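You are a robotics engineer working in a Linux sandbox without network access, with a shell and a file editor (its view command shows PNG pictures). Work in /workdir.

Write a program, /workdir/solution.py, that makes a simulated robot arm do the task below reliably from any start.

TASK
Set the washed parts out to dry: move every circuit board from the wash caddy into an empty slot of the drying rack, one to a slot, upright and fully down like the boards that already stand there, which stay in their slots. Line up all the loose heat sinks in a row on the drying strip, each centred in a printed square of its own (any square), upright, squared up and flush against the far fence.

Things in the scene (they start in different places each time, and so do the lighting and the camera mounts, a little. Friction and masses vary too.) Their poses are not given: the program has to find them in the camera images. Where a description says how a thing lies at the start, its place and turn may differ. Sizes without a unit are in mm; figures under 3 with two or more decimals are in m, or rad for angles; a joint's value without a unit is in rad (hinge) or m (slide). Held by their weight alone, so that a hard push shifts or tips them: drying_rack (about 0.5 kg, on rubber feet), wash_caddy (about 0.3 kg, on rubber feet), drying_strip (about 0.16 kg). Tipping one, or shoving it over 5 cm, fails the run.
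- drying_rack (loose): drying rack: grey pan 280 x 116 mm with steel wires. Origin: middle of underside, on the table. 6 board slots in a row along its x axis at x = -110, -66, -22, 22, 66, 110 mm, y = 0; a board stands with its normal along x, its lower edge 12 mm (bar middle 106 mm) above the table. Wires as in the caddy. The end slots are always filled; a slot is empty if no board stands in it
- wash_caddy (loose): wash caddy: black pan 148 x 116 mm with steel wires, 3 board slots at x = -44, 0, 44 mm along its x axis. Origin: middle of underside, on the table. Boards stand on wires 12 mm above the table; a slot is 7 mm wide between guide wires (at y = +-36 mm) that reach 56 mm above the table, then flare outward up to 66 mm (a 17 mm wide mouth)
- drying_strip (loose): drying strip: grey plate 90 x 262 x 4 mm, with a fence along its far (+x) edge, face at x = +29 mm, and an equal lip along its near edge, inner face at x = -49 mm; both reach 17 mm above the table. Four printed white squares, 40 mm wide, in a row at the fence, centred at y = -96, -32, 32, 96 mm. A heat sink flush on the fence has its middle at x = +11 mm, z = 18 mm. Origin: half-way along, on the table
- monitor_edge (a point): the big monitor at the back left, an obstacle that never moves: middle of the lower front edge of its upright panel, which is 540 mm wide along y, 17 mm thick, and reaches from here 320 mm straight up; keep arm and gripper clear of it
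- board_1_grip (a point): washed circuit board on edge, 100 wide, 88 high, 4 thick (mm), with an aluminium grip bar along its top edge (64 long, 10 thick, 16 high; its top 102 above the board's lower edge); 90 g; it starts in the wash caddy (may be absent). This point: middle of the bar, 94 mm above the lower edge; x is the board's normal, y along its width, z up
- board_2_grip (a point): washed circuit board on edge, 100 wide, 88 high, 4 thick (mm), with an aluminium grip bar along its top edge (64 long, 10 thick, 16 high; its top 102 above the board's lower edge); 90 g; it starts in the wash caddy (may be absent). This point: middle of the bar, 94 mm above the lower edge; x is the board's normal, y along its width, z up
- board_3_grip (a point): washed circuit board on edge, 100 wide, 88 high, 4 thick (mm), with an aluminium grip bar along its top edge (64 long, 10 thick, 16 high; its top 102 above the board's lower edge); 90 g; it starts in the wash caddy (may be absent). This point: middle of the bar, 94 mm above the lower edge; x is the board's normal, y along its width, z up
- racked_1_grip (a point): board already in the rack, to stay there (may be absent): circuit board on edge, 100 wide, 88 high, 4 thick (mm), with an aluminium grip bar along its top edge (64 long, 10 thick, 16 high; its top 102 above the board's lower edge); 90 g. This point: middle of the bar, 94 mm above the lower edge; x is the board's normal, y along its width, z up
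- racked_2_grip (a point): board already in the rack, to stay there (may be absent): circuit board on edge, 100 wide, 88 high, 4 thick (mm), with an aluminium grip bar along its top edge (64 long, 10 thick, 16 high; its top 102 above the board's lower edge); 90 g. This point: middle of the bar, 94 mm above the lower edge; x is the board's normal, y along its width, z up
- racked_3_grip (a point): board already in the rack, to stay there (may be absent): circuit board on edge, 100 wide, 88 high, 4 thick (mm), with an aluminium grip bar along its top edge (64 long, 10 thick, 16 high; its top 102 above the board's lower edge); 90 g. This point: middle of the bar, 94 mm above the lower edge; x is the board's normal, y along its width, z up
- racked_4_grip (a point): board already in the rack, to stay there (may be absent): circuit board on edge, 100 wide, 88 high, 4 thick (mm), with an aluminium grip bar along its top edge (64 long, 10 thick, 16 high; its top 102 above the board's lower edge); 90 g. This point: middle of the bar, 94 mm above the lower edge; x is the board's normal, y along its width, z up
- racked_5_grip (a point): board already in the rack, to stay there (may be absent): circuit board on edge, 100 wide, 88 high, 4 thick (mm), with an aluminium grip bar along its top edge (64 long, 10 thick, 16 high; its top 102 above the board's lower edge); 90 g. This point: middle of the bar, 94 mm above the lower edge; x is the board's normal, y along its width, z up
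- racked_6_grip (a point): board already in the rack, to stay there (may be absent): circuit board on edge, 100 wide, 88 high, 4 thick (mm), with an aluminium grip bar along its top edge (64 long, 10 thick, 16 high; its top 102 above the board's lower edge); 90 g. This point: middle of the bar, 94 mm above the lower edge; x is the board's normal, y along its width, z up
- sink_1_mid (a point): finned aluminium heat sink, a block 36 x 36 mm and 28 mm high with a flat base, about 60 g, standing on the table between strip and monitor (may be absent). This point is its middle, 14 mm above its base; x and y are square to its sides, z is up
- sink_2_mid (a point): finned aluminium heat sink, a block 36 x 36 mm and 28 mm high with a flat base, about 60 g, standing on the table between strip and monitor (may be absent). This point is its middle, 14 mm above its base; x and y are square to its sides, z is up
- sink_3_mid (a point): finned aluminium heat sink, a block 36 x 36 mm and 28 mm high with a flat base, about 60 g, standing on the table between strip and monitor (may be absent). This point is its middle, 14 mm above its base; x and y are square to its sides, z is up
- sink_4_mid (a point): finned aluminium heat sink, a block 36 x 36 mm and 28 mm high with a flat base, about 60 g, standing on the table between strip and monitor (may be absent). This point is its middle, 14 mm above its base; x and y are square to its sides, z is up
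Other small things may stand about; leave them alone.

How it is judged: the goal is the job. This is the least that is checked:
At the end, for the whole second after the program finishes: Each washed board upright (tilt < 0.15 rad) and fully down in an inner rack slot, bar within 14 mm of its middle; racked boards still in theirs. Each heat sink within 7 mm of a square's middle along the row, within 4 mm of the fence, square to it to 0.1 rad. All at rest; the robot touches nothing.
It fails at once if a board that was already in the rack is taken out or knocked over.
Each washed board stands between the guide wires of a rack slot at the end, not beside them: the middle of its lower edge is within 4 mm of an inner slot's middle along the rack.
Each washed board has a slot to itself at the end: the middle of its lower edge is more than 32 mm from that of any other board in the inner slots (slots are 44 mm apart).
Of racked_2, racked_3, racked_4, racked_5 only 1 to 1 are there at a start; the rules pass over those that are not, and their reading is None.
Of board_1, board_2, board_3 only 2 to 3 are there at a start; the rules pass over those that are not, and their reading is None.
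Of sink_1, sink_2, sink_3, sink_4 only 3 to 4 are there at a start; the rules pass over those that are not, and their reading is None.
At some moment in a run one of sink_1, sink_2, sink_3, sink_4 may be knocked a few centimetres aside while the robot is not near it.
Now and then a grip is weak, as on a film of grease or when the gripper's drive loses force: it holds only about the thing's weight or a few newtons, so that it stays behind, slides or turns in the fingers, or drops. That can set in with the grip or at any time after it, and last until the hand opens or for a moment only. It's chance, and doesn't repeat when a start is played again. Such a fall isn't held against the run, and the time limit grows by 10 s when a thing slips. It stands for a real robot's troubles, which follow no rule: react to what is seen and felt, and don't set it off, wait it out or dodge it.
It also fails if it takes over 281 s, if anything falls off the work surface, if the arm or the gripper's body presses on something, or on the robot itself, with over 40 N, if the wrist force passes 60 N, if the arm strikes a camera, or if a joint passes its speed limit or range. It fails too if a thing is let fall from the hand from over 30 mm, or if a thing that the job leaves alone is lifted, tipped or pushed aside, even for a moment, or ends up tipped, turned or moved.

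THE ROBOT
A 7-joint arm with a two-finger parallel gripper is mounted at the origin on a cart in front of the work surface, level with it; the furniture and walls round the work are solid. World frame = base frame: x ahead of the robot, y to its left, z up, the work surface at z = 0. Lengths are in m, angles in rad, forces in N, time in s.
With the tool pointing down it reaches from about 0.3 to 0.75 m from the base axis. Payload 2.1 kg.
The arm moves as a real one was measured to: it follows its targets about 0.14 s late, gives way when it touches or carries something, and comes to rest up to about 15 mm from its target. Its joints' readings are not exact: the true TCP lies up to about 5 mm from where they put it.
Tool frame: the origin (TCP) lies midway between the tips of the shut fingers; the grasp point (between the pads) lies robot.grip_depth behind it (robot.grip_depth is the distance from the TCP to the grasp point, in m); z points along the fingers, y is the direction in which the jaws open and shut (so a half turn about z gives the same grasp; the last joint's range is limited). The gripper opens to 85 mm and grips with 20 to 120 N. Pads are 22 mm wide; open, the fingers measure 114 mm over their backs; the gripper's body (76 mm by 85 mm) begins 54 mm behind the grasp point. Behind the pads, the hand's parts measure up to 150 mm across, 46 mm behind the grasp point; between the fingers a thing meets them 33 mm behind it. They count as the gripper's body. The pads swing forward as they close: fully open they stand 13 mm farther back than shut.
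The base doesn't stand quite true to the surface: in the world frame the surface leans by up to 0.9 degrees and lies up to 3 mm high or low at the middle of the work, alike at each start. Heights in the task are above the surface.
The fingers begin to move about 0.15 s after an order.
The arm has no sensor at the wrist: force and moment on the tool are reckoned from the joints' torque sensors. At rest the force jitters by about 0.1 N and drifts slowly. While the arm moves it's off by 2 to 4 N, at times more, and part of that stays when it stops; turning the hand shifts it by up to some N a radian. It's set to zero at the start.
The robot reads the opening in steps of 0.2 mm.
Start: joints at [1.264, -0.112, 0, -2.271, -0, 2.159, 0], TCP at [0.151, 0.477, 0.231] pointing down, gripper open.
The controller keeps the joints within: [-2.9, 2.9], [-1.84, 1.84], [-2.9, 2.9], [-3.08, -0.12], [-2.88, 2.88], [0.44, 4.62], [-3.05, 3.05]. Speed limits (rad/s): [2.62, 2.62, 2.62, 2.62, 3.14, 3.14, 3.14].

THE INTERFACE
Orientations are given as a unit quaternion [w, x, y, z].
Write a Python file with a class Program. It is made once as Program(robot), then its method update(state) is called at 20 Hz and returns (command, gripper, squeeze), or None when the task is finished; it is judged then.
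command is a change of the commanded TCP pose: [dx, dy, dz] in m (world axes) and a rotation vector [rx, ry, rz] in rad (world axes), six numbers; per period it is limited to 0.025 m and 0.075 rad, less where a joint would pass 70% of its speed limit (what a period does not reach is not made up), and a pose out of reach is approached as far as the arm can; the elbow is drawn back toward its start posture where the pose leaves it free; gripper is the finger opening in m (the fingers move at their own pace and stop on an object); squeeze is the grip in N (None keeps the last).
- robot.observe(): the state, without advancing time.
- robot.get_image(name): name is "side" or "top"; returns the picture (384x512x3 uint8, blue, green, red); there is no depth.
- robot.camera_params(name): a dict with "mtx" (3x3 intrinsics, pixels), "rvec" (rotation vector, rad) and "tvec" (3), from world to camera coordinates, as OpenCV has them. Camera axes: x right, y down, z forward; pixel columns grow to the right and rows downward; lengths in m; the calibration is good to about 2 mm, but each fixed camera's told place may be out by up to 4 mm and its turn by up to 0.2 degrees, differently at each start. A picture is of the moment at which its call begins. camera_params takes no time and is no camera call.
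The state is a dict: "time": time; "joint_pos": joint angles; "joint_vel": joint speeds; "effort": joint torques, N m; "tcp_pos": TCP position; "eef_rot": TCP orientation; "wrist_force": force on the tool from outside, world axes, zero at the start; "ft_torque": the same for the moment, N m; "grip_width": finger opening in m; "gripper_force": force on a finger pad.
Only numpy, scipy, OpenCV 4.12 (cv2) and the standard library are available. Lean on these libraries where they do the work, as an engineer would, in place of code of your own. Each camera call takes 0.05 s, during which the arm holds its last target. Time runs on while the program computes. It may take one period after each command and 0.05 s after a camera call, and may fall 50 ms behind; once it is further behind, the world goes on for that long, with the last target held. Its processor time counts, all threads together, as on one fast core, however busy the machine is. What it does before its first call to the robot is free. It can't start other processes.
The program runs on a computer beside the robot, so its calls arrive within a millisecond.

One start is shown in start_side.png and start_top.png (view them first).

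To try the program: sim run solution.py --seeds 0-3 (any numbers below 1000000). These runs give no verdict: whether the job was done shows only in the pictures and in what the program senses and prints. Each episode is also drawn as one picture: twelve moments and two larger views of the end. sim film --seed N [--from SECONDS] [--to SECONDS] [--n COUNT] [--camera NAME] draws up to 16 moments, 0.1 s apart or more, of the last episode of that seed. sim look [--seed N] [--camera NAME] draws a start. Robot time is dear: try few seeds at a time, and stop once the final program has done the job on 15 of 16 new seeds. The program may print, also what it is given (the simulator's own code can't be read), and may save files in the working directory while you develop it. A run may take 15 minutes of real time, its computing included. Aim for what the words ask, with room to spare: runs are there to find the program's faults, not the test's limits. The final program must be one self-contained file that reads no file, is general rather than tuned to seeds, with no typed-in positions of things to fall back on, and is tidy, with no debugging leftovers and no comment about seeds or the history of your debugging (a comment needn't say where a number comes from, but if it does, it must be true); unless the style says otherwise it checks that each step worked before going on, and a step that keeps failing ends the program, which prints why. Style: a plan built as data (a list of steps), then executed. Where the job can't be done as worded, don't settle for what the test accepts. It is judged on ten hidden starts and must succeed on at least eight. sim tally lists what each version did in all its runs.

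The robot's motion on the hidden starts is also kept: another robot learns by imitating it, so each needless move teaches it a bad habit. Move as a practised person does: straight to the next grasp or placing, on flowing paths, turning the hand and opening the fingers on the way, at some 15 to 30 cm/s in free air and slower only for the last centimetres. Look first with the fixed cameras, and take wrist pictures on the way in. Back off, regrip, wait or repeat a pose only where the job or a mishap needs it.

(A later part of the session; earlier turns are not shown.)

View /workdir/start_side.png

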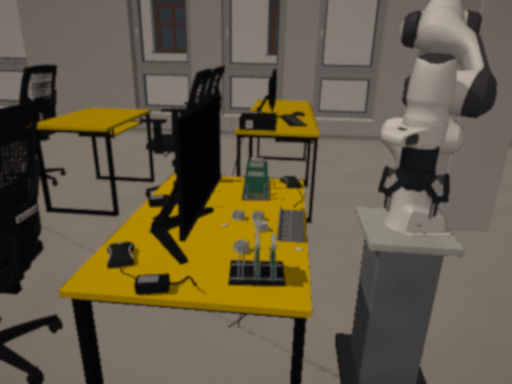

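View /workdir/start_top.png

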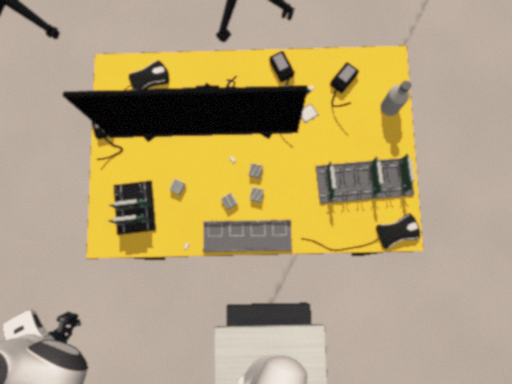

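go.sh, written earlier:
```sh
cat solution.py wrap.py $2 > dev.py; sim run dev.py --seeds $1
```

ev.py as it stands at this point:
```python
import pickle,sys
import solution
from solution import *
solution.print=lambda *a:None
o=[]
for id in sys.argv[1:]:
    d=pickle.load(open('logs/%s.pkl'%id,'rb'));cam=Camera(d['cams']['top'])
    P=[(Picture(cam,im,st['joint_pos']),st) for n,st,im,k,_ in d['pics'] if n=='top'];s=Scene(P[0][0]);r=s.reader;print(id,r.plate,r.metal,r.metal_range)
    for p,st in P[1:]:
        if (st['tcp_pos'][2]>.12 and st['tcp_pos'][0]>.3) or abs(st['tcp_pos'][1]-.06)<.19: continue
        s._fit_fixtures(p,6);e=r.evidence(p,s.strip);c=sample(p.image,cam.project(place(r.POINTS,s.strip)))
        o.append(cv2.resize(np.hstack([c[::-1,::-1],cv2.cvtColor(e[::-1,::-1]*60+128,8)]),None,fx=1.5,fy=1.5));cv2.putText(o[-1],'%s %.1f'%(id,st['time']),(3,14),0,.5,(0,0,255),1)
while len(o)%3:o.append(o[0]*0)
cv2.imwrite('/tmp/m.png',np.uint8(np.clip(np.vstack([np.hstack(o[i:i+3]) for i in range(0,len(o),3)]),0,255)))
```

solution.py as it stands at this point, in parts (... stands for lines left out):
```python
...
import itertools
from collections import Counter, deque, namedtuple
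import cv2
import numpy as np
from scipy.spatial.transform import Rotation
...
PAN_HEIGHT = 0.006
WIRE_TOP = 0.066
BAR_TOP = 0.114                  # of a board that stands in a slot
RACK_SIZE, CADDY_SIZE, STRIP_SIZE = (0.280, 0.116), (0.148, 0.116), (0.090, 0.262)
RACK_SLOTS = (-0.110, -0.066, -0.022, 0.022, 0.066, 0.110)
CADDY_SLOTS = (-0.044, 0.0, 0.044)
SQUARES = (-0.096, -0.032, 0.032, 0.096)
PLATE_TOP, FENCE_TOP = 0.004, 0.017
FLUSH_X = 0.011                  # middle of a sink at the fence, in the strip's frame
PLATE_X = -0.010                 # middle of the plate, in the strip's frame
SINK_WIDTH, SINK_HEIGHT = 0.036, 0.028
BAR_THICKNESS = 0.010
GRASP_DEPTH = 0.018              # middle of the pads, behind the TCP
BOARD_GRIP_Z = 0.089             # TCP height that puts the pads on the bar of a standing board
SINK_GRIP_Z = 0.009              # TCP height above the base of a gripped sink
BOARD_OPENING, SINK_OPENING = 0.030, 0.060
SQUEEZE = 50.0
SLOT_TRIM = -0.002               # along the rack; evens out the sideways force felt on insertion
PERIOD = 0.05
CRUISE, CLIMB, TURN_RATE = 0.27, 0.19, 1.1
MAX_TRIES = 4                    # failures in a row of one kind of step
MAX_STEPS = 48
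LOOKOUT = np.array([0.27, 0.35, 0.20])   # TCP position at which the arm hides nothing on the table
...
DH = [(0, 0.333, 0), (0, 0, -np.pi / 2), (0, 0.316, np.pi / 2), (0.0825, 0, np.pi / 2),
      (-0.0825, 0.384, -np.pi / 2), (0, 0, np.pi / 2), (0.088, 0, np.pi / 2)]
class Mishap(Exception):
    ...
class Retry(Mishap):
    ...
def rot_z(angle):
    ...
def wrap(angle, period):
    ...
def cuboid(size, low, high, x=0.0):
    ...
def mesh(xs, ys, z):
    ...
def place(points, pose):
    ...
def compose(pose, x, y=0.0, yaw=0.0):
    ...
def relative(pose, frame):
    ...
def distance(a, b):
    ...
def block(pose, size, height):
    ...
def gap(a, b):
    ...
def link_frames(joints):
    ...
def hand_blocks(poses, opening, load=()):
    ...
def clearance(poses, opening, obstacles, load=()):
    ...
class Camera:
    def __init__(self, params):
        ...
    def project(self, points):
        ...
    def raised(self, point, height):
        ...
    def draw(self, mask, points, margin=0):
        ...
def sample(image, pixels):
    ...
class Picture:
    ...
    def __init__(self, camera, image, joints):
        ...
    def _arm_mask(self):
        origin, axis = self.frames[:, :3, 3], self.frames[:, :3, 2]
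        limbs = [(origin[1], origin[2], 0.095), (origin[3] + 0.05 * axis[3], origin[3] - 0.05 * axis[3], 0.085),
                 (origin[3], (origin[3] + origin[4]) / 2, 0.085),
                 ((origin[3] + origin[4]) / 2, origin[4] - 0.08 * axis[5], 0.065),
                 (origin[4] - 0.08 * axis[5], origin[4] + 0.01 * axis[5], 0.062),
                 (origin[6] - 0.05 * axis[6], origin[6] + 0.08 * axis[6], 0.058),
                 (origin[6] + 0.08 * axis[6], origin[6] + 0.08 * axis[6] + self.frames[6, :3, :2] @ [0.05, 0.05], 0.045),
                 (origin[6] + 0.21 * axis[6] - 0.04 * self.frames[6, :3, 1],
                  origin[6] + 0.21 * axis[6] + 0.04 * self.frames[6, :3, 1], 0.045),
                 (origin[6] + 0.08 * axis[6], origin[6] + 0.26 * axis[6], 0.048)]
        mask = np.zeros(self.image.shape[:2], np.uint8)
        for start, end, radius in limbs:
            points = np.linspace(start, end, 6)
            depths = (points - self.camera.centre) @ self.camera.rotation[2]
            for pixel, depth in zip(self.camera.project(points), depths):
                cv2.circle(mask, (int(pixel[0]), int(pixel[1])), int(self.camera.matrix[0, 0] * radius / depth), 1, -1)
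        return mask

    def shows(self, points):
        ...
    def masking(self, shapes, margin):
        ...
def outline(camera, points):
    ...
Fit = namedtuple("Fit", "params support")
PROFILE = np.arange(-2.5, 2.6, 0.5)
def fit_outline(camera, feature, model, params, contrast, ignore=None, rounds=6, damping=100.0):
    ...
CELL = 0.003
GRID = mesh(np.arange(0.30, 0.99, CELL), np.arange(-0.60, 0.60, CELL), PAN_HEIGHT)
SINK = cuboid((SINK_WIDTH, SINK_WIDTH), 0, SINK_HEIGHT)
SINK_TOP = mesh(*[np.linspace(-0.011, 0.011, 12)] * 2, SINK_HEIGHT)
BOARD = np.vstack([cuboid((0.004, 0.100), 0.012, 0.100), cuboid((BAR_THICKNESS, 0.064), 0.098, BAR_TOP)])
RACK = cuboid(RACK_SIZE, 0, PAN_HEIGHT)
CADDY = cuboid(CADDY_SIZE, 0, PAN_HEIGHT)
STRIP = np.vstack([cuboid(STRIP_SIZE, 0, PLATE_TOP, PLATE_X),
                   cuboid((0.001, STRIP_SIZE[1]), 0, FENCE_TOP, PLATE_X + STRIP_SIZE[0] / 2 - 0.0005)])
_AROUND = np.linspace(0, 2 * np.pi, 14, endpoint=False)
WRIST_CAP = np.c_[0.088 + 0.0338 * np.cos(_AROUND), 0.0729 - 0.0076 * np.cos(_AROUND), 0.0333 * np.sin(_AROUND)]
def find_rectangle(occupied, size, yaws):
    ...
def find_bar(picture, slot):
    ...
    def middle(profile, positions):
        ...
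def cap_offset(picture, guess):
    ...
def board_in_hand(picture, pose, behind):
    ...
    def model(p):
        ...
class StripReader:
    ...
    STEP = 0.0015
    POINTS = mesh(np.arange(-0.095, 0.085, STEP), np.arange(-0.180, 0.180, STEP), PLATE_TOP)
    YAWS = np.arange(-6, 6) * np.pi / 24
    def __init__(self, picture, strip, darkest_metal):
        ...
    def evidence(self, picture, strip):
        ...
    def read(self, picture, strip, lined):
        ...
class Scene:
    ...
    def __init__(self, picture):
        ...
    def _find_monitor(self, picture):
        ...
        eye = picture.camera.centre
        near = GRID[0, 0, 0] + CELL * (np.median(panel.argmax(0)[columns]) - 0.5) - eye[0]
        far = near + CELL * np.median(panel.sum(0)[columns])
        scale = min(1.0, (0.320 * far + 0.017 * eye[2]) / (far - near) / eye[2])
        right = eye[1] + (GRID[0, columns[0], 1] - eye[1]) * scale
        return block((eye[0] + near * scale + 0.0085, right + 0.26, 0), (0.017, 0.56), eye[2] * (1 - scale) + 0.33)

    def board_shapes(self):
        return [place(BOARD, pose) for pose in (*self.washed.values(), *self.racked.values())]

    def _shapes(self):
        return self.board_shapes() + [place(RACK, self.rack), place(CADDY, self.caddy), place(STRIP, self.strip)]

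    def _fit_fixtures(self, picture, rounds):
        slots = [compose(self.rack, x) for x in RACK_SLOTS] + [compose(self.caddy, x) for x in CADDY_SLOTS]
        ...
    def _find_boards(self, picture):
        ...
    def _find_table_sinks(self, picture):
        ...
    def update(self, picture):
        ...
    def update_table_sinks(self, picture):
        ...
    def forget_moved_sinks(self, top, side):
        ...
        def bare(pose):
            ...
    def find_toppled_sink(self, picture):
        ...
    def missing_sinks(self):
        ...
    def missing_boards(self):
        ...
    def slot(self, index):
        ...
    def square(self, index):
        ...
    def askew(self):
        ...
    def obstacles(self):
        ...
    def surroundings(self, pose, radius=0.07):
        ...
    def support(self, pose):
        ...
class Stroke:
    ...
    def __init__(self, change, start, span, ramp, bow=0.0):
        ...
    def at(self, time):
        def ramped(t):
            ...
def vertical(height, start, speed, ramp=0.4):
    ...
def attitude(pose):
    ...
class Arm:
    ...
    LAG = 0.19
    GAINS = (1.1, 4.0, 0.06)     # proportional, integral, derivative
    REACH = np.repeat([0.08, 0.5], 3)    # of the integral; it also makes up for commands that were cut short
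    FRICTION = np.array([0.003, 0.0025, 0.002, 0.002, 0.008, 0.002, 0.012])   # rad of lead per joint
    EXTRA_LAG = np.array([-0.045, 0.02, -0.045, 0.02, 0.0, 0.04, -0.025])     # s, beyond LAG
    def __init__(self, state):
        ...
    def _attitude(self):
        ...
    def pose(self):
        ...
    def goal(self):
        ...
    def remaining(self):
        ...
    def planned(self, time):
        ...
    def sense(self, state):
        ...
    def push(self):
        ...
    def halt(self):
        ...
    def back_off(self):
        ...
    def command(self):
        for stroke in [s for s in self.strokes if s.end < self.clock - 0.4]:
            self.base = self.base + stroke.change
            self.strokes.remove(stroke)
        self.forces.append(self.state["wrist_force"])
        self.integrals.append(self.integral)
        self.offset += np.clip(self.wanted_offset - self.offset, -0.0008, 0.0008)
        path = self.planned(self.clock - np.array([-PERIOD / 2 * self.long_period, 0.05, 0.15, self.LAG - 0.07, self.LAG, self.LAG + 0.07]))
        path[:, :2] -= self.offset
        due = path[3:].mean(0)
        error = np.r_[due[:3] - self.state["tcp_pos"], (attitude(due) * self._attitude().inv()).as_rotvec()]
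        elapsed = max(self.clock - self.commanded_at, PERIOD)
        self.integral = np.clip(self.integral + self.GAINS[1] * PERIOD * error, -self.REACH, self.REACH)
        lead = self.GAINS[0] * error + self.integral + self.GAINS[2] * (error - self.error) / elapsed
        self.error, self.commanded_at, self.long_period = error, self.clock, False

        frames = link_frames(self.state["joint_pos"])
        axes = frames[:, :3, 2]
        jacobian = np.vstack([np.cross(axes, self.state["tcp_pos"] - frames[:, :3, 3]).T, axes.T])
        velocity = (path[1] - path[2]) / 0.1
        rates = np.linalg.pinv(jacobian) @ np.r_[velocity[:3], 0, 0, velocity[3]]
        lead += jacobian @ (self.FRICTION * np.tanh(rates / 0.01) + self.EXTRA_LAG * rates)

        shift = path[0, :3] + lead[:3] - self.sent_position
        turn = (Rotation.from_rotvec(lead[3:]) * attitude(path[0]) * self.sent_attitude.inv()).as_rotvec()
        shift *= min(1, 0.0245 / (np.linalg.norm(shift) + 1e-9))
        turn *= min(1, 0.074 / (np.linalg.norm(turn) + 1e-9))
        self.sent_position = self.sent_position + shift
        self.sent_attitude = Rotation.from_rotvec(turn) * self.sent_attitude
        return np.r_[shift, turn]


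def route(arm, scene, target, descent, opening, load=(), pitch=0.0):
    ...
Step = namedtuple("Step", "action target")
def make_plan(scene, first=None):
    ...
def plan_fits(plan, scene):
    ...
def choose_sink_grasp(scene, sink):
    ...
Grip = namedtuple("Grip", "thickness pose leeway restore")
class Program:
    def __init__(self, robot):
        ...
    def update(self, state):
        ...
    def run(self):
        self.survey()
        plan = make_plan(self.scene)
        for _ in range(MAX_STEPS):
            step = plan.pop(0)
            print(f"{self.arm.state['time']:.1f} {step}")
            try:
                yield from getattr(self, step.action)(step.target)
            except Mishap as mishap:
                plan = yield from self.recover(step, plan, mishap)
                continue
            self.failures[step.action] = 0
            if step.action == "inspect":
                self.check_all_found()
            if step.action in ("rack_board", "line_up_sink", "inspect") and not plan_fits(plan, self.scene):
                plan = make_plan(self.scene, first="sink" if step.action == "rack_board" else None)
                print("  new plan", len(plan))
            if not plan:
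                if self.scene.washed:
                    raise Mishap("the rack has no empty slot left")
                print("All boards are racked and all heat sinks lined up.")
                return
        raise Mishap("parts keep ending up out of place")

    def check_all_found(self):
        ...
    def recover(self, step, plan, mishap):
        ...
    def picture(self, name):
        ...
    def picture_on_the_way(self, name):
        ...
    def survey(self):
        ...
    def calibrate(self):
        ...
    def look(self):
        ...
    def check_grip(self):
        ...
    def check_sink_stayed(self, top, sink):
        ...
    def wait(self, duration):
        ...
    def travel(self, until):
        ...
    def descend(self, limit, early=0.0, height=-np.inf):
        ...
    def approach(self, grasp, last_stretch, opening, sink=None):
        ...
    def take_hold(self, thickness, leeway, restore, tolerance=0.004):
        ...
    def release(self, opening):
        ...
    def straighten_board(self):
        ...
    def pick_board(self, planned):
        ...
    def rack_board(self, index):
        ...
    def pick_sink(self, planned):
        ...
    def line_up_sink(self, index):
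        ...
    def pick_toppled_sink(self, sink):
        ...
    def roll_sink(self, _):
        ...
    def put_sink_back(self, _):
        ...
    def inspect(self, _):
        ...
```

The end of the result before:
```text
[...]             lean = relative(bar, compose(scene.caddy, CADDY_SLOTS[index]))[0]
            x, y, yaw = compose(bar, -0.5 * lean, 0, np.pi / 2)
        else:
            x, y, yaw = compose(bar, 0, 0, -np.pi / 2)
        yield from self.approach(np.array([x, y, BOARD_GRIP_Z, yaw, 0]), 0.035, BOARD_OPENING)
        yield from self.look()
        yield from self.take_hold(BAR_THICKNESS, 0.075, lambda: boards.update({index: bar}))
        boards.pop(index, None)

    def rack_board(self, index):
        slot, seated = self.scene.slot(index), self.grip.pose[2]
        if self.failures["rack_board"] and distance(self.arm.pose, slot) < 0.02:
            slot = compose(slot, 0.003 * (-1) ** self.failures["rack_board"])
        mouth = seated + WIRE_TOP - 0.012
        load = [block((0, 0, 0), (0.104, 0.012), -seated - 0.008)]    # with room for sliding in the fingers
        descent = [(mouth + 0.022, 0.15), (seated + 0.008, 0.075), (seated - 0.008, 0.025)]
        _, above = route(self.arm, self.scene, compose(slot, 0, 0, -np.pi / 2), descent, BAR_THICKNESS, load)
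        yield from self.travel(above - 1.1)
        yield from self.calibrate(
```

```bash
cd /workdir && sed -n '1085,$p' solution.py; cat go.sh; sed -n 1,80p wrap.py; sim tally
```

```text
        _, above = route(self.arm, self.scene, compose(slot, 0, 0, -np.pi / 2), descent, BAR_THICKNESS, load)
        yield from self.travel(above - 1.1)
        yield from self.calibrate()
        yield from self.travel(above - 0.75)
        if self.felt_weak:
            yield from self.straighten_board()
        yield from self.travel(above)
        if (yield from self.descend(12.0, height=seated + 0.028)):
            raise Mishap("the board did not go into its slot")
        touched = (yield from self.descend(7.0, height=seated + 0.008)) or (yield from self.descend(4.0))
        print("  board down", touched, (self.arm.pose[2] - seated) * 1000, relative(self.arm.pose[[0, 1, 3]], slot) * 1000, self.arm.offset * 1000, self.felt_weak)
        self.scene.racked[index] = slot
        yield from self.release(BOARD_OPENING)

    def pick_sink(self, planned):
        scene = self.scene
        sink = min(scene.loose, key=lambda pose: distance(pose, planned))
        grasp, opening = choose_sink_grasp(scene, sink)
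        yield from self.approach(grasp, 0.028, opening, sink)
        yield from self.take_hold(SINK_WIDTH, 0.04, lambda: scene.loose.append(sink))
        pose = self.grip.pose
        doubt = 0.004 if scene.support(sink) else 0.0        # grey on grey is measured less well
        self.sink_offset = relative(sink, pose[[0, 1, 3]])[0], pose[2] - scene.support(sink), doubt
        scene.loose = [other for other in scene.loose if distance(other, sink) > 0.02]

    def line_up_sink(self, index):
        """Bring the sink down just short of the fence, slide it home in the air, and lower it by touch."""
        arm, square = self.arm, self.scene.square(index)
        ahead, below, doubt = self.sink_offset
        load = [block((ahead, 0, 0), (SINK_WIDTH, SINK_WIDTH), -below)]
        _, above = route(arm, self.scene, compose(square, -0.011 - 2 * doubt - ahead), [(below + PLATE_TOP + 0.004, 0.15)],
                         SINK_WIDTH, load, self.grip.pose[4])
        yield from self.travel(above - 0.6)
        yield from self.calibrate()
        yield from self.travel(above - 0.1)
        if (yield from self.descend(6.0, early=0.4)):
            print("  early touch", arm.pose[2] - below - PLATE_TOP)
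            if arm.pose[2] > below + PLATE_TOP + 0.016:
                raise Mishap("something stands in the square")
            arm.strokes.append(vertical(0.004, arm.clock, 0.03, 0.15))
        slide = compose(square, 0.003 + doubt - ahead)[:2] - arm.goal[:2]
        arm.strokes.append(Stroke(np.r_[slide, 0, 0, 0], arm.clock, 0.35, 0.3))
        arm.strokes.append(vertical(-0.011, arm.clock + 0.35, 0.02, 0.2))
        yield from self.travel(arm.clock + 0.45)
        touched = yield from self.descend(3.5)
        print("  sink down", touched, (self.arm.pose[2] - below - PLATE_TOP) * 1000, relative(self.arm.pose[[0, 1, 3]], square) * 1000 + [ahead*1000,0,0], self.arm.offset * 1000, self.felt_weak)
        self.scene.lined.add(index)
        yield from self.release(0.048)

    def pick_toppled_sink(self, sink):
        """Grip it with the jaws along the axis of the roll, leaning against the roll where there is room."""
        scene = self.scene
        heading = self.roll_heading + wrap(sink[2] - self.roll_heading, np.pi)
        yaw = wrap(heading + np.pi, 2 * np.pi)
        self.roll_sense = 1 if abs(yaw) < 2.4 else -1
        yaw = yaw if self.roll_sense > 0 else wrap(yaw, np.pi)
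        leans = (0.2, 0.0) if np.cos(heading) > 0.6 else (0.35, 0.2, 0.0)
        poses = np.array([[sink[0], sink[1], scene.support(sink) + height, yaw, self.roll_sense * lean]
                          for height in (0.014, 0.022) for lean in leans])
        room = clearance(poses, 0.054, scene.surroundings(sink))
        print("  toppled", poses[0], room)
        if room.max() < 0:
            raise Mishap("there is no room for the fingers round a toppled sink")
        yield from self.approach(poses[np.minimum(room, 0.005).argmax()], 0.032, 0.054)
        yield from self.take_hold(0.032, 0.0, lambda: None, tolerance=0.007)
        scene.toppled, scene.loose = None, [other for other in scene.loose if distance(other, sink) > 0.02]

    def roll_sink(self, _):
        """Set the sink on an edge on free table, tilted past its balance, so that it settles on the next face."""
        scene, pitch = self.scene, -0.8 * self.roll_sense
        # The hand leans sideways: toward the monitor there is no room, and toward the base the wrist locks.
        yaws = (-1.4, -1.0, 1.0, 1.4) if self.roll_sense > 0 else (-2.1, -1.75, 1.75, 2.1)
        poses = np.array([[*compose(scene.strip, x, y)[:2], 0.020, yaw, pitch]
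                          for x in (0.10, 0.125) for y in np.arange(-0.12, 0.121, 0.03) for yaw in yaws])
        load = [block((-0.015 * self.roll_sense, 0, 0), (0.090, 0.040), 0.0)]
        near = [other for other in scene.surroundings(compose(scene.strip, 0.11), 0.2) if other[0] < scene.monitor[0] + 0.001]
        room = clearance(poses, 0.054, near, load)
        effort = distance(poses.T, self.arm.pose) + 0.1 * abs(poses[:, 3] - self.arm.pose[3])
        spot = poses[(np.minimum(room, 0.02) - 0.02 * effort).argmax()]
        print("  roll", spot, room.max())
        _, above = route(self.arm, scene, spot[[0, 1, 3]], [(0.036, 0.12), (0.008, 0.025)], 0.054,
                         [block((0, 0, 0), (0.05, 0.04), -0.016)], pitch)
        yield from self.travel(above)
        yield from self.descend(8.0, height=0.030)
        yield from self.descend(3.5)
        print("  rolled at", self.arm.pose)
        # From its fins it has to roll on; if it stays on its side, the other way is the one to try.
        self.roll_heading = spot[3] + np.pi * ((self.roll_sense > 0) == scene.upside_down)
        self.opening, self.grip = 0.054, None
        yield from self.wait(0.6)
        self.arm.strokes.append(vertical(0.04, self.arm.clock, CLIMB))
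        yield from self.wait(0.3)

    def put_sink_back(self, _):
        grip, below = self.grip, self.sink_offset[1]
        _, above = route(self.arm, self.scene, grip.pose[[0, 1, 3]],
                         [(grip.pose[2] + 0.008, 0.15), (grip.pose[2] - 0.004, 0.025)], SINK_WIDTH,
                         [block((0, 0, 0), (SINK_WIDTH, SINK_WIDTH), -below)], grip.pose[4])
        yield from self.travel(above)
        yield from self.descend(4.0)
        grip.restore()
        yield from self.release(0.048)

    def inspect(self, _):
        """Move out of the top camera's way and look at everything; if the arm's shadow
        leaves a doubt, go on to where the arm was when the first picture was taken."""
        for spot in (LOOKOUT, self.home):
            _, there = route(self.arm, self.scene, np.r_[spot[:2], self.arm.goal[3]], [(spot[2], CLIMB)], self.opening)
            yield from self.travel(there - 0.15)
            picture = yield from self.look()
            if not self.scene.doubtful and not self.scene.missing_boards():
                break
        if self.roll_heading is not None:
            self.scene.find_toppled_sink(picture)
cat solution.py wrap.py $2 > dev.py; sim run dev.py --seeds $1


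import pickle as _pk, time as _tm, traceback as _tb, builtins as _b
np.set_printoptions(precision=3, suppress=True, linewidth=160)
_Base = Program
_out=[]
def print(*a):
    _out.append(' '.join(map(str,a))); _b.print(*a)
class _Robot:
    def __init__(s, r): s.r=r; s.pics=[]; s.grip_depth=r.grip_depth; s.p=None
    def observe(s): return s.r.observe()
    def camera_params(s,n): return s.r.camera_params(n)
    def get_image(s,n):
        st=s.r.observe(); im=s.r.get_image(n); s.pics.append((n,st,im,len(_out),s.p.arm.offset.copy())); return im
class Program(_Base):
    def __init__(s, robot):
        s._r=_Robot(robot); s._r.p=s; s._log=[]; super().__init__(s._r)
        s._id='%05d'%(int(abs(robot.camera_params('top')['tvec'][1])*1e7)%100000); _b.print('log',s._id)
    def _save(s):
        _pk.dump(dict(log=s._log,pics=s._r.pics,out=_out,cams={c:s._r.camera_params(c) for c in('top','side')}),open('/workdir/logs/%s.pkl'%s._id,'wb'))
    def update(s, st):
        t=_tm.process_time()
        try: r=super().update(st)
        except Exception:
            _b.print(_tb.format_exc()); r=None
        s._log.append((st,s.arm.error.copy(),s.opening,_tm.process_time()-t,len(_out),s.arm.pose))
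        if r is None: s._save()
        return r
versions 1-1: 1 runs
version 2, dump.py: 9 runs, on seeds 1-9; peak wrist force 0 N, highest fall 0 mm, largest shift of a thing to be left alone 0 mm
version 3, exp.py: 1 runs, on seeds 0; peak wrist force 7 N, highest fall 0 mm, largest shift of a thing to be left alone 0 mm
version 4, exp2.py: 1 runs, on seeds 1; peak wrist force 9 N, highest fall 0 mm, largest shift of a thing to be left alone 0 mm
version 5, dev.py: 4 runs, on seeds 0-3; peak wrist force 12 N, highest fall 0 mm, largest shift of a thing to be left alone 0 mm
version 6, dev.py: 4 runs, on seeds 4-7; peak wrist force 7 N, highest fall 0 mm, largest shift of a thing to be left alone 3 mm
version 7, dev.py: 8 runs, on seeds 4-11; peak wrist force 15 N, highest fall 28 mm, largest shift of a thing to be left alone 4 mm
version 8, dev.py: 8 runs, on seeds 0-7; peak wrist force 3 N, highest fall 130 mm, largest shift of a thing to be left alone 6 mm
version 9, dev.py: 8 runs, on seeds 12-19; peak wrist force 19 N, highest fall 0 mm, largest shift of a thing to be left alone 0 mm
version 10, dev.py: 4 runs, on seeds 20-23; peak wrist force 26 N, highest fall 23 mm, largest shift of a thing to be left alone 0 mm
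version 11, dev.py: 4 runs, on seeds 20-23; peak wrist force 31 N, highest fall 25 mm, largest shift of a thing to be left alone 2 mm
version 12, dev.py: 2 runs, on seeds 23-24; peak wrist force 10 N, highest fall 3 mm, largest shift of a thing to be left alone 0 mm
version 13, dev.py: 2 runs, on seeds 23-24; peak wrist force 26 N, highest fall 0 mm, largest shift of a thing to be left alone 0 mm
The program as it stands hasn't run.
```

```bash
cd /workdir && cp solution.py v4_debug.py && python3 - <<'E'
import re
s=open('solution.py').read()
lines=s.split('\n')
out=[l for l in lines if not re.match(r'\s*print\("  ',l) and 'print(f"{self.arm.state' not in l]
s='\n'.join(out)
def rep(a,b):
    global s
    assert s.count(a)==1,a
    s=s.replace(a,b)
rep("""        touched = (yield from self.descend(7.0, height=seated + 0.008)) or (yield from self.descend(4.0))
""","""        if not (yield from self.descend(7.0, height=seated + 0.008)):
            yield from self.descend(4.0)
""")
rep("touched = yield from self.descend(3.5)","yield from self.descend(3.5)")
rep("""        path = self.planned(self.clock - np.array([-PERIOD / 2 * self.long_period, 0.05, 0.15, self.LAG - 0.07, self.LAG, self.LAG + 0.07]))
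""","""        # Where to send the hand, two poses that give its speed, and three round where it should be by now.
        ages = [-PERIOD / 2 * self.long_period, 0.05, 0.15, self.LAG - 0.07, self.LAG, self.LAG + 0.07]
        path = self.planned(self.clock - np.array(ages))
""")
open('solution.py','w').write(s)
E
awk 'length>120{print FILENAME":"NR": "length": "$0}' solution.py; grep -n "print(" solution.py; python3 -m pyflakes solution.py; python3 - <<'E'
import re,collections
s=open('/workdir/solution.py').read()
c=collections.Counter(re.findall(r'[A-Za-z_]\w*',s))
names=set(re.findall(r'def (\w+)',s))|set(re.findall(r'\b([A-Z][A-Z_]+)\b',s))|set(re.findall(r'self\.(\w+)',s))
print([n for n in names if c[n]<2])
E
```

```text
solution.py:204: 121:                  (origin[6] + 0.08 * axis[6], origin[6] + 0.08 * axis[6] + self.frames[6, :3, :2] @ [0.05, 0.05], 0.045),
solution.py:406: 122:         deep = cv2.morphologyEx(np.uint8(grey < min(level - 15, self.darkest_metal - 3)), cv2.MORPH_OPEN, np.ones((3, 3)))
solution.py:558: 121:             blue, green, _ = sample(side.image, side.camera.project(place(cuboid((0.016, 0.016), 0.008, 0.016), pose))).T
solution.py:599: 121:         blocks += [block(bar, (BAR_THICKNESS, 0.100), BAR_TOP) for bar in (*self.washed.values(), *self.racked.values())]
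solution.py:782: 121:         arm.strokes.append(Stroke(stroke.change, arm.clock + after + stroke.start, stroke.span, stroke.ramp, stroke.bow))
solution.py:833: 122:     turn, lean, lift, aside = np.array(list(itertools.product(turns, (0, -0.22, 0.22), (0, 0.008), (0, -0.009, 0.009)))).T
solution.py:1110: 123:         _, above = route(arm, self.scene, compose(square, -0.011 - 2 * doubt - ahead), [(below + PLATE_TOP + 0.004, 0.15)],
solution.py:1152: 126:         near = [other for other in scene.surroundings(compose(scene.strip, 0.11), 0.2) if other[0] < scene.monitor[0] + 0.001]
879:            print(f"Stopped: {mishap}.")
902:                print("All boards are racked and all heat sinks lined up.")
914:        print(f"{step.action} failed: {mishap}.")
['CC_STAT_AREA', 'BORDER_REPLICATE', 'INTER_LINEAR']
```

```bash
cd /workdir && python3 - <<'E'
s=open('solution.py').read()
def rep(a,b):
    global s
    assert s.count(a)==1,a
    s=s.replace(a,b)
rep("""        limbs = [(origin[1], origin[2], 0.095),""","""        flange = origin[6] + 0.08 * axis[6]
        limbs = [(origin[1], origin[2], 0.095),""")
rep("""(origin[6] - 0.05 * axis[6], origin[6] + 0.08 * axis[6], 0.058),
                 (origin[6] + 0.08 * axis[6], origin[6] + 0.08 * axis[6] + self""","""(origin[6] - 0.05 * axis[6], flange, 0.058),
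                 (flange, flange + self""")
rep("(origin[6] + 0.08 * axis[6], origin[6] + 0.26 * axis[6], 0.048)]","(flange, origin[6] + 0.26 * axis[6], 0.048)]")
rep("""        deep = cv2.morphologyEx(np.uint8(grey < min(level - 15, self.darkest_metal - 3)), cv2.MORPH_OPEN, np.ones((3, 3)))
""","""        dark = np.uint8(grey < min(level - 15, self.darkest_metal - 3))
        deep = cv2.morphologyEx(dark, cv2.MORPH_OPEN, np.ones((3, 3)))
""")
rep("""            blue, green, _ = sample(side.image, side.camera.project(place(cuboid((0.016, 0.016), 0.008, 0.016), pose))).T
""","""            core = place(cuboid((0.016, 0.016), 0.008, 0.016), pose)
            blue, green, _ = sample(side.image, side.camera.project(core)).T
""")
rep("""        blocks += [block(bar, (BAR_THICKNESS, 0.100), BAR_TOP) for bar in (*self.washed.values(), *self.racked.values())]
""","""        blocks += [block(bar, (BAR_THICKNESS, 0.100), BAR_TOP) for bar in self.bars()]
""")
rep("""    def board_shapes(self):
        return [place(BOARD, pose) for pose in (*self.washed.values(), *self.racked.values())]
""","""    def bars(self):
        return [*self.washed.values(), *self.racked.values()]

    def board_shapes(self):
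        return [place(BOARD, bar) for bar in self.bars()]
""")
rep("""        arm.strokes.append(Stroke(stroke.change, arm.clock + after + stroke.start, stroke.span, stroke.ramp, stroke.bow))
""","""        start_time = arm.clock + after + stroke.start
        arm.strokes.append(Stroke(stroke.change, start_time, stroke.span, stroke.ramp, stroke.bow))
""")
rep("""    turn, lean, lift, aside = np.array(list(itertools.product(turns, (0, -0.22, 0.22), (0, 0.008), (0, -0.009, 0.009)))).T
""","""    variants = itertools.product(turns, (0, -0.22, 0.22), (0, 0.008), (0, -0.009, 0.009))
    turn, lean, lift, aside = np.array(list(variants)).T
""")
rep("""        _, above = route(arm, self.scene, compose(square, -0.011 - 2 * doubt - ahead), [(below + PLATE_TOP + 0.004, 0.15)],
                         SINK_WIDTH, load, self.grip.pose[4])
""","""        _, above = route(arm, self.scene, compose(square, -0.011 - 2 * doubt - ahead),
                         [(below + PLATE_TOP + 0.004, 0.15)], SINK_WIDTH, load, self.grip.pose[4])
""")
rep("""        near = [other for other in scene.surroundings(compose(scene.strip, 0.11), 0.2) if other[0] < scene.monitor[0] + 0.001]
""","""        near = [other for other in scene.surroundings(compose(scene.strip, 0.11), 0.2)
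                if other[0] < scene.monitor[0] + 0.001]
""")
open('solution.py','w').write(s)
E
awk 'length>120{print NR}' solution.py; python3 -c "import solution"; sim run solution.py --seeds 100-103 | tee out.txt; cat ends.py
```

```text
seed 100: ran (46.63 s, 0.07 s of it while the program computed)
  peaks (forces smoothed over 0.04 s; joint_speed as a share of its limit): {'wrist_N': 9.25, 'joint_speed': 0.35}
  printed:
    All boards are racked and all heat sinks lined up.
seed 101: ran (44.38 s, 0.08 s of it while the program computed)
  peaks (forces smoothed over 0.04 s; joint_speed as a share of its limit): {'wrist_N': 14.52, 'joint_speed': 0.33}
  printed:
    All boards are racked and all heat sinks lined up.
seed 102: ran (43.14 s, 0.09 s of it while the program computed)
  peaks (forces smoothed over 0.04 s; joint_speed as a share of its limit): {'wrist_N': 8.38, 'joint_speed': 0.52}
  printed:
    rack_board failed: the part slipped and stayed behind.
    All boards are racked and all heat sinks lined up.
seed 103: ran (59.03 s, 0.08 s of it while the program computed)
  peaks (forces smoothed over 0.04 s; joint_speed as a share of its limit): {'wrist_N': 8.3, 'joint_speed': 0.3}
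  printed:
    All boards are racked and all heat sinks lined up.
seed 100 drawn, picture: /workdir/pics/film_60_100.png
seed 101 drawn, picture: /workdir/pics/film_60_101.png
seed 102 drawn, picture: /workdir/pics/film_60_102.png
seed 103 drawn, picture: /workdir/pics/film_60_103.png
4 run
import cv2,sys,numpy as np
o=[cv2.resize(cv2.imread(f)[675+130:675+330,110:510],None,fx=2.2,fy=2.2,interpolation=cv2.INTER_CUBIC) for f in sys.argv[1:]]
for i,f in zip(o,sys.argv[1:]): cv2.putText(i,f[10:-4],(5,20),0,.7,(0,0,255),2)
if len(o)%2:o.append(o[0]*0)
cv2.imwrite('/tmp/e.png',np.vstack([np.hstack(o[i:i+2]) for i in range(0,len(o),2)]))
```

```bash
cd /workdir && python3 ends.py $(grep -o "pics/film.*png" out.txt)
```

View /tmp/e.png

View /workdir/pics/film_60_103.png

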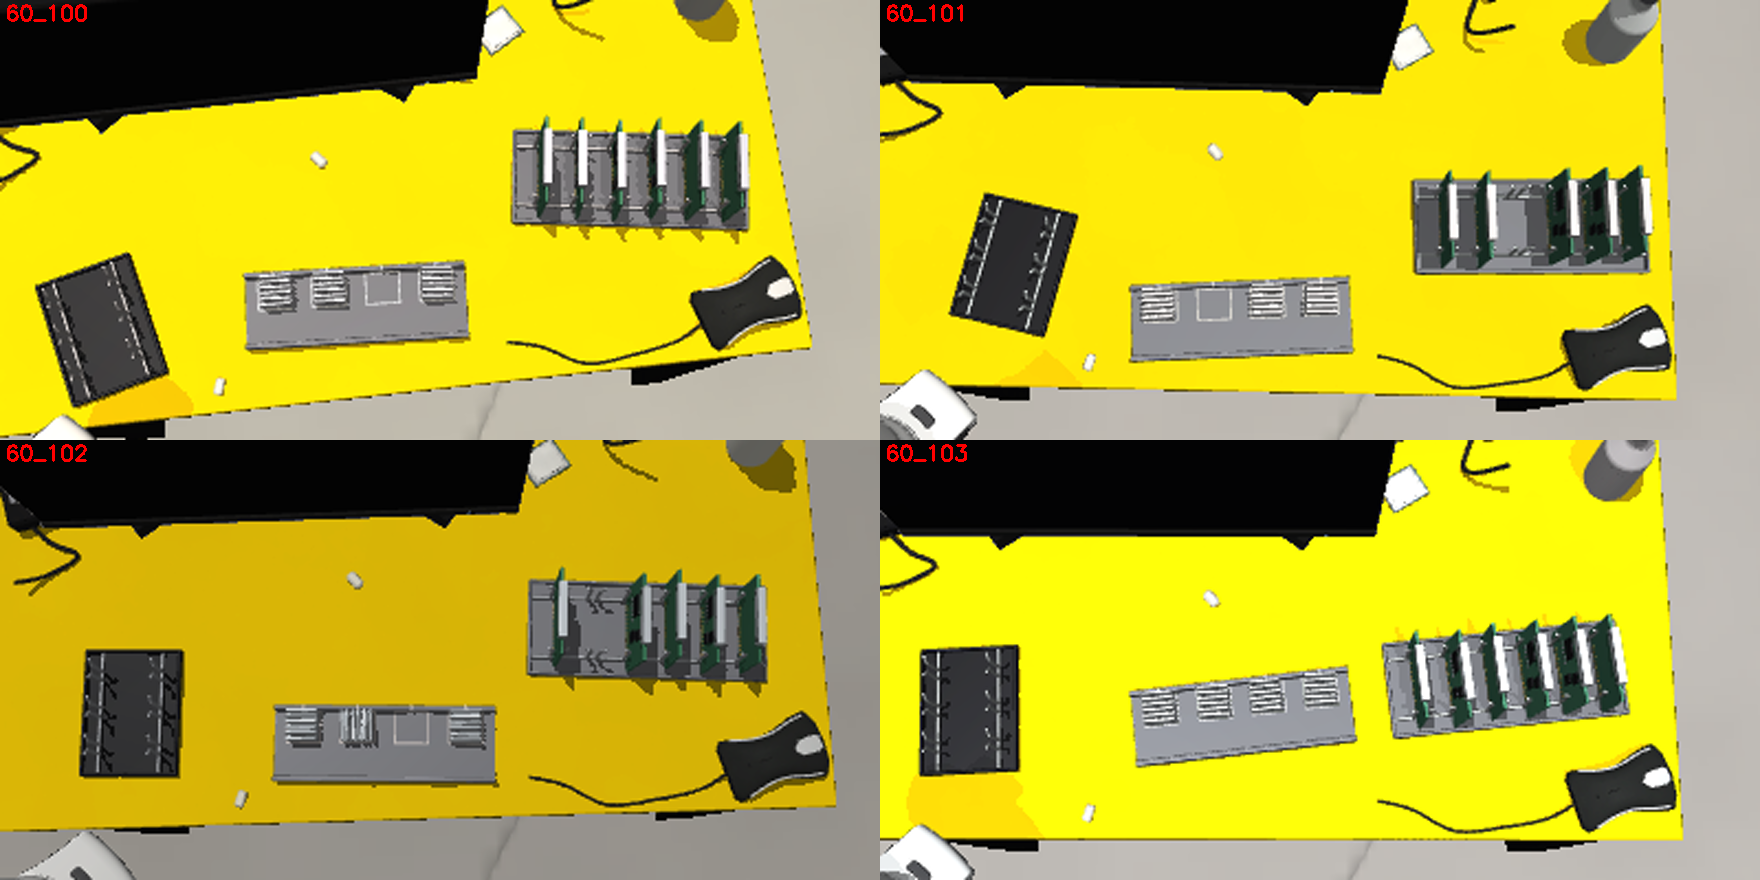

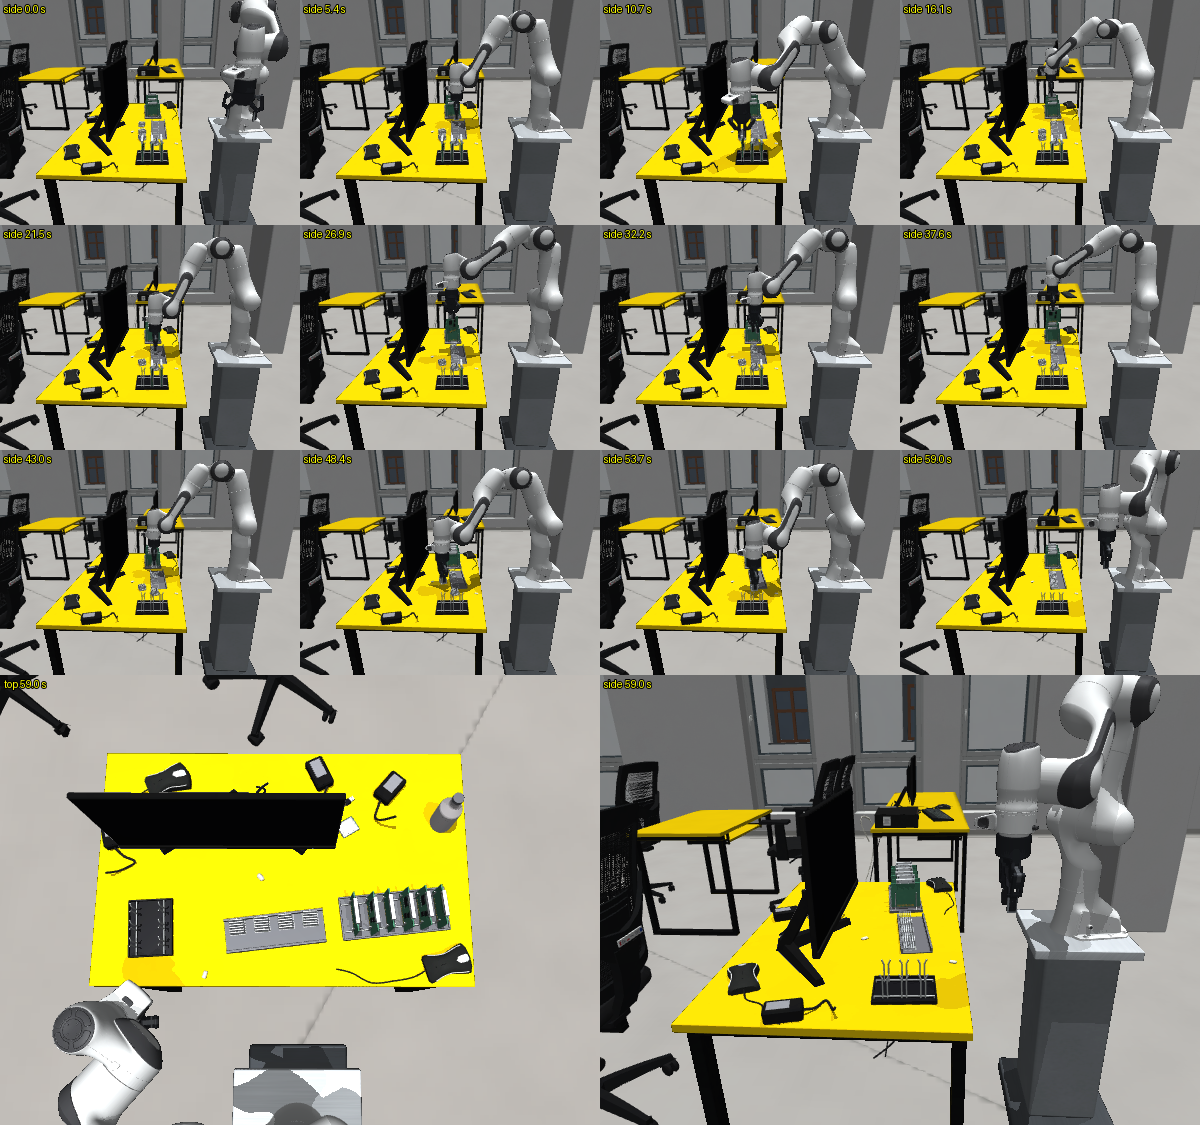

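```bash
cd /workdir && sim run solution.py --seeds 104-109 | tee out.txt; python3 ends.py $(grep -o "pics/film.*png" out.txt)
```

View /tmp/e.png

```text
seed 104: ran (46.83 s, 0.08 s of it while the program computed)
  peaks (forces smoothed over 0.04 s; joint_speed as a share of its limit): {'wrist_N': 10.02, 'joint_speed': 0.53}
  printed:
    All boards are racked and all heat sinks lined up.
seed 105: ran (46.44 s, 0.09 s of it while the program computed)
  peaks (forces smoothed over 0.04 s; joint_speed as a share of its limit): {'wrist_N': 10.65, 'joint_speed': 0.36}
  printed:
    All boards are racked and all heat sinks lined up.
seed 106: ran (56.4 s, 0.1 s of it while the program computed)
  peaks (forces smoothed over 0.04 s; joint_speed as a share of its limit): {'wrist_N': 9.45, 'joint_speed': 0.48}
  printed:
    All boards are racked and all heat sinks lined up.
seed 107: ran (64.79 s, 0.09 s of it while the program computed)
  peaks (forces smoothed over 0.04 s; joint_speed as a share of its limit): {'wrist_N': 20.36, 'joint_speed': 0.4}
  printed:
    line_up_sink failed: the hand met something on its way.
    put_sink_back failed: the hand met something on its way.
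    All boards are racked and all heat sinks lined up.
seed 108: ran (43.28 s, 0.08 s of it while the program computed)
  peaks (forces smoothed over 0.04 s; joint_speed as a share of its limit): {'wrist_N': 10.7, 'joint_speed': 0.33}
  printed:
    All boards are racked and all heat sinks lined up.
seed 109: ran (44.74 s, 0.09 s of it while the program computed)
  peaks (forces smoothed over 0.04 s; joint_speed as a share of its limit): {'wrist_N': 8.24, 'joint_speed': 0.35}
  printed:
    All boards are racked and all heat sinks lined up.
seed 104 drawn, picture: /workdir/pics/film_66_104.png
seed 105 drawn, picture: /workdir/pics/film_66_105.png
seed 106 drawn, picture: /workdir/pics/film_66_106.png
seed 107 drawn, picture: /workdir/pics/film_66_107.png
seed 108 drawn, picture: /workdir/pics/film_66_108.png
seed 109 drawn, picture: /workdir/pics/film_66_109.png
6 run
```

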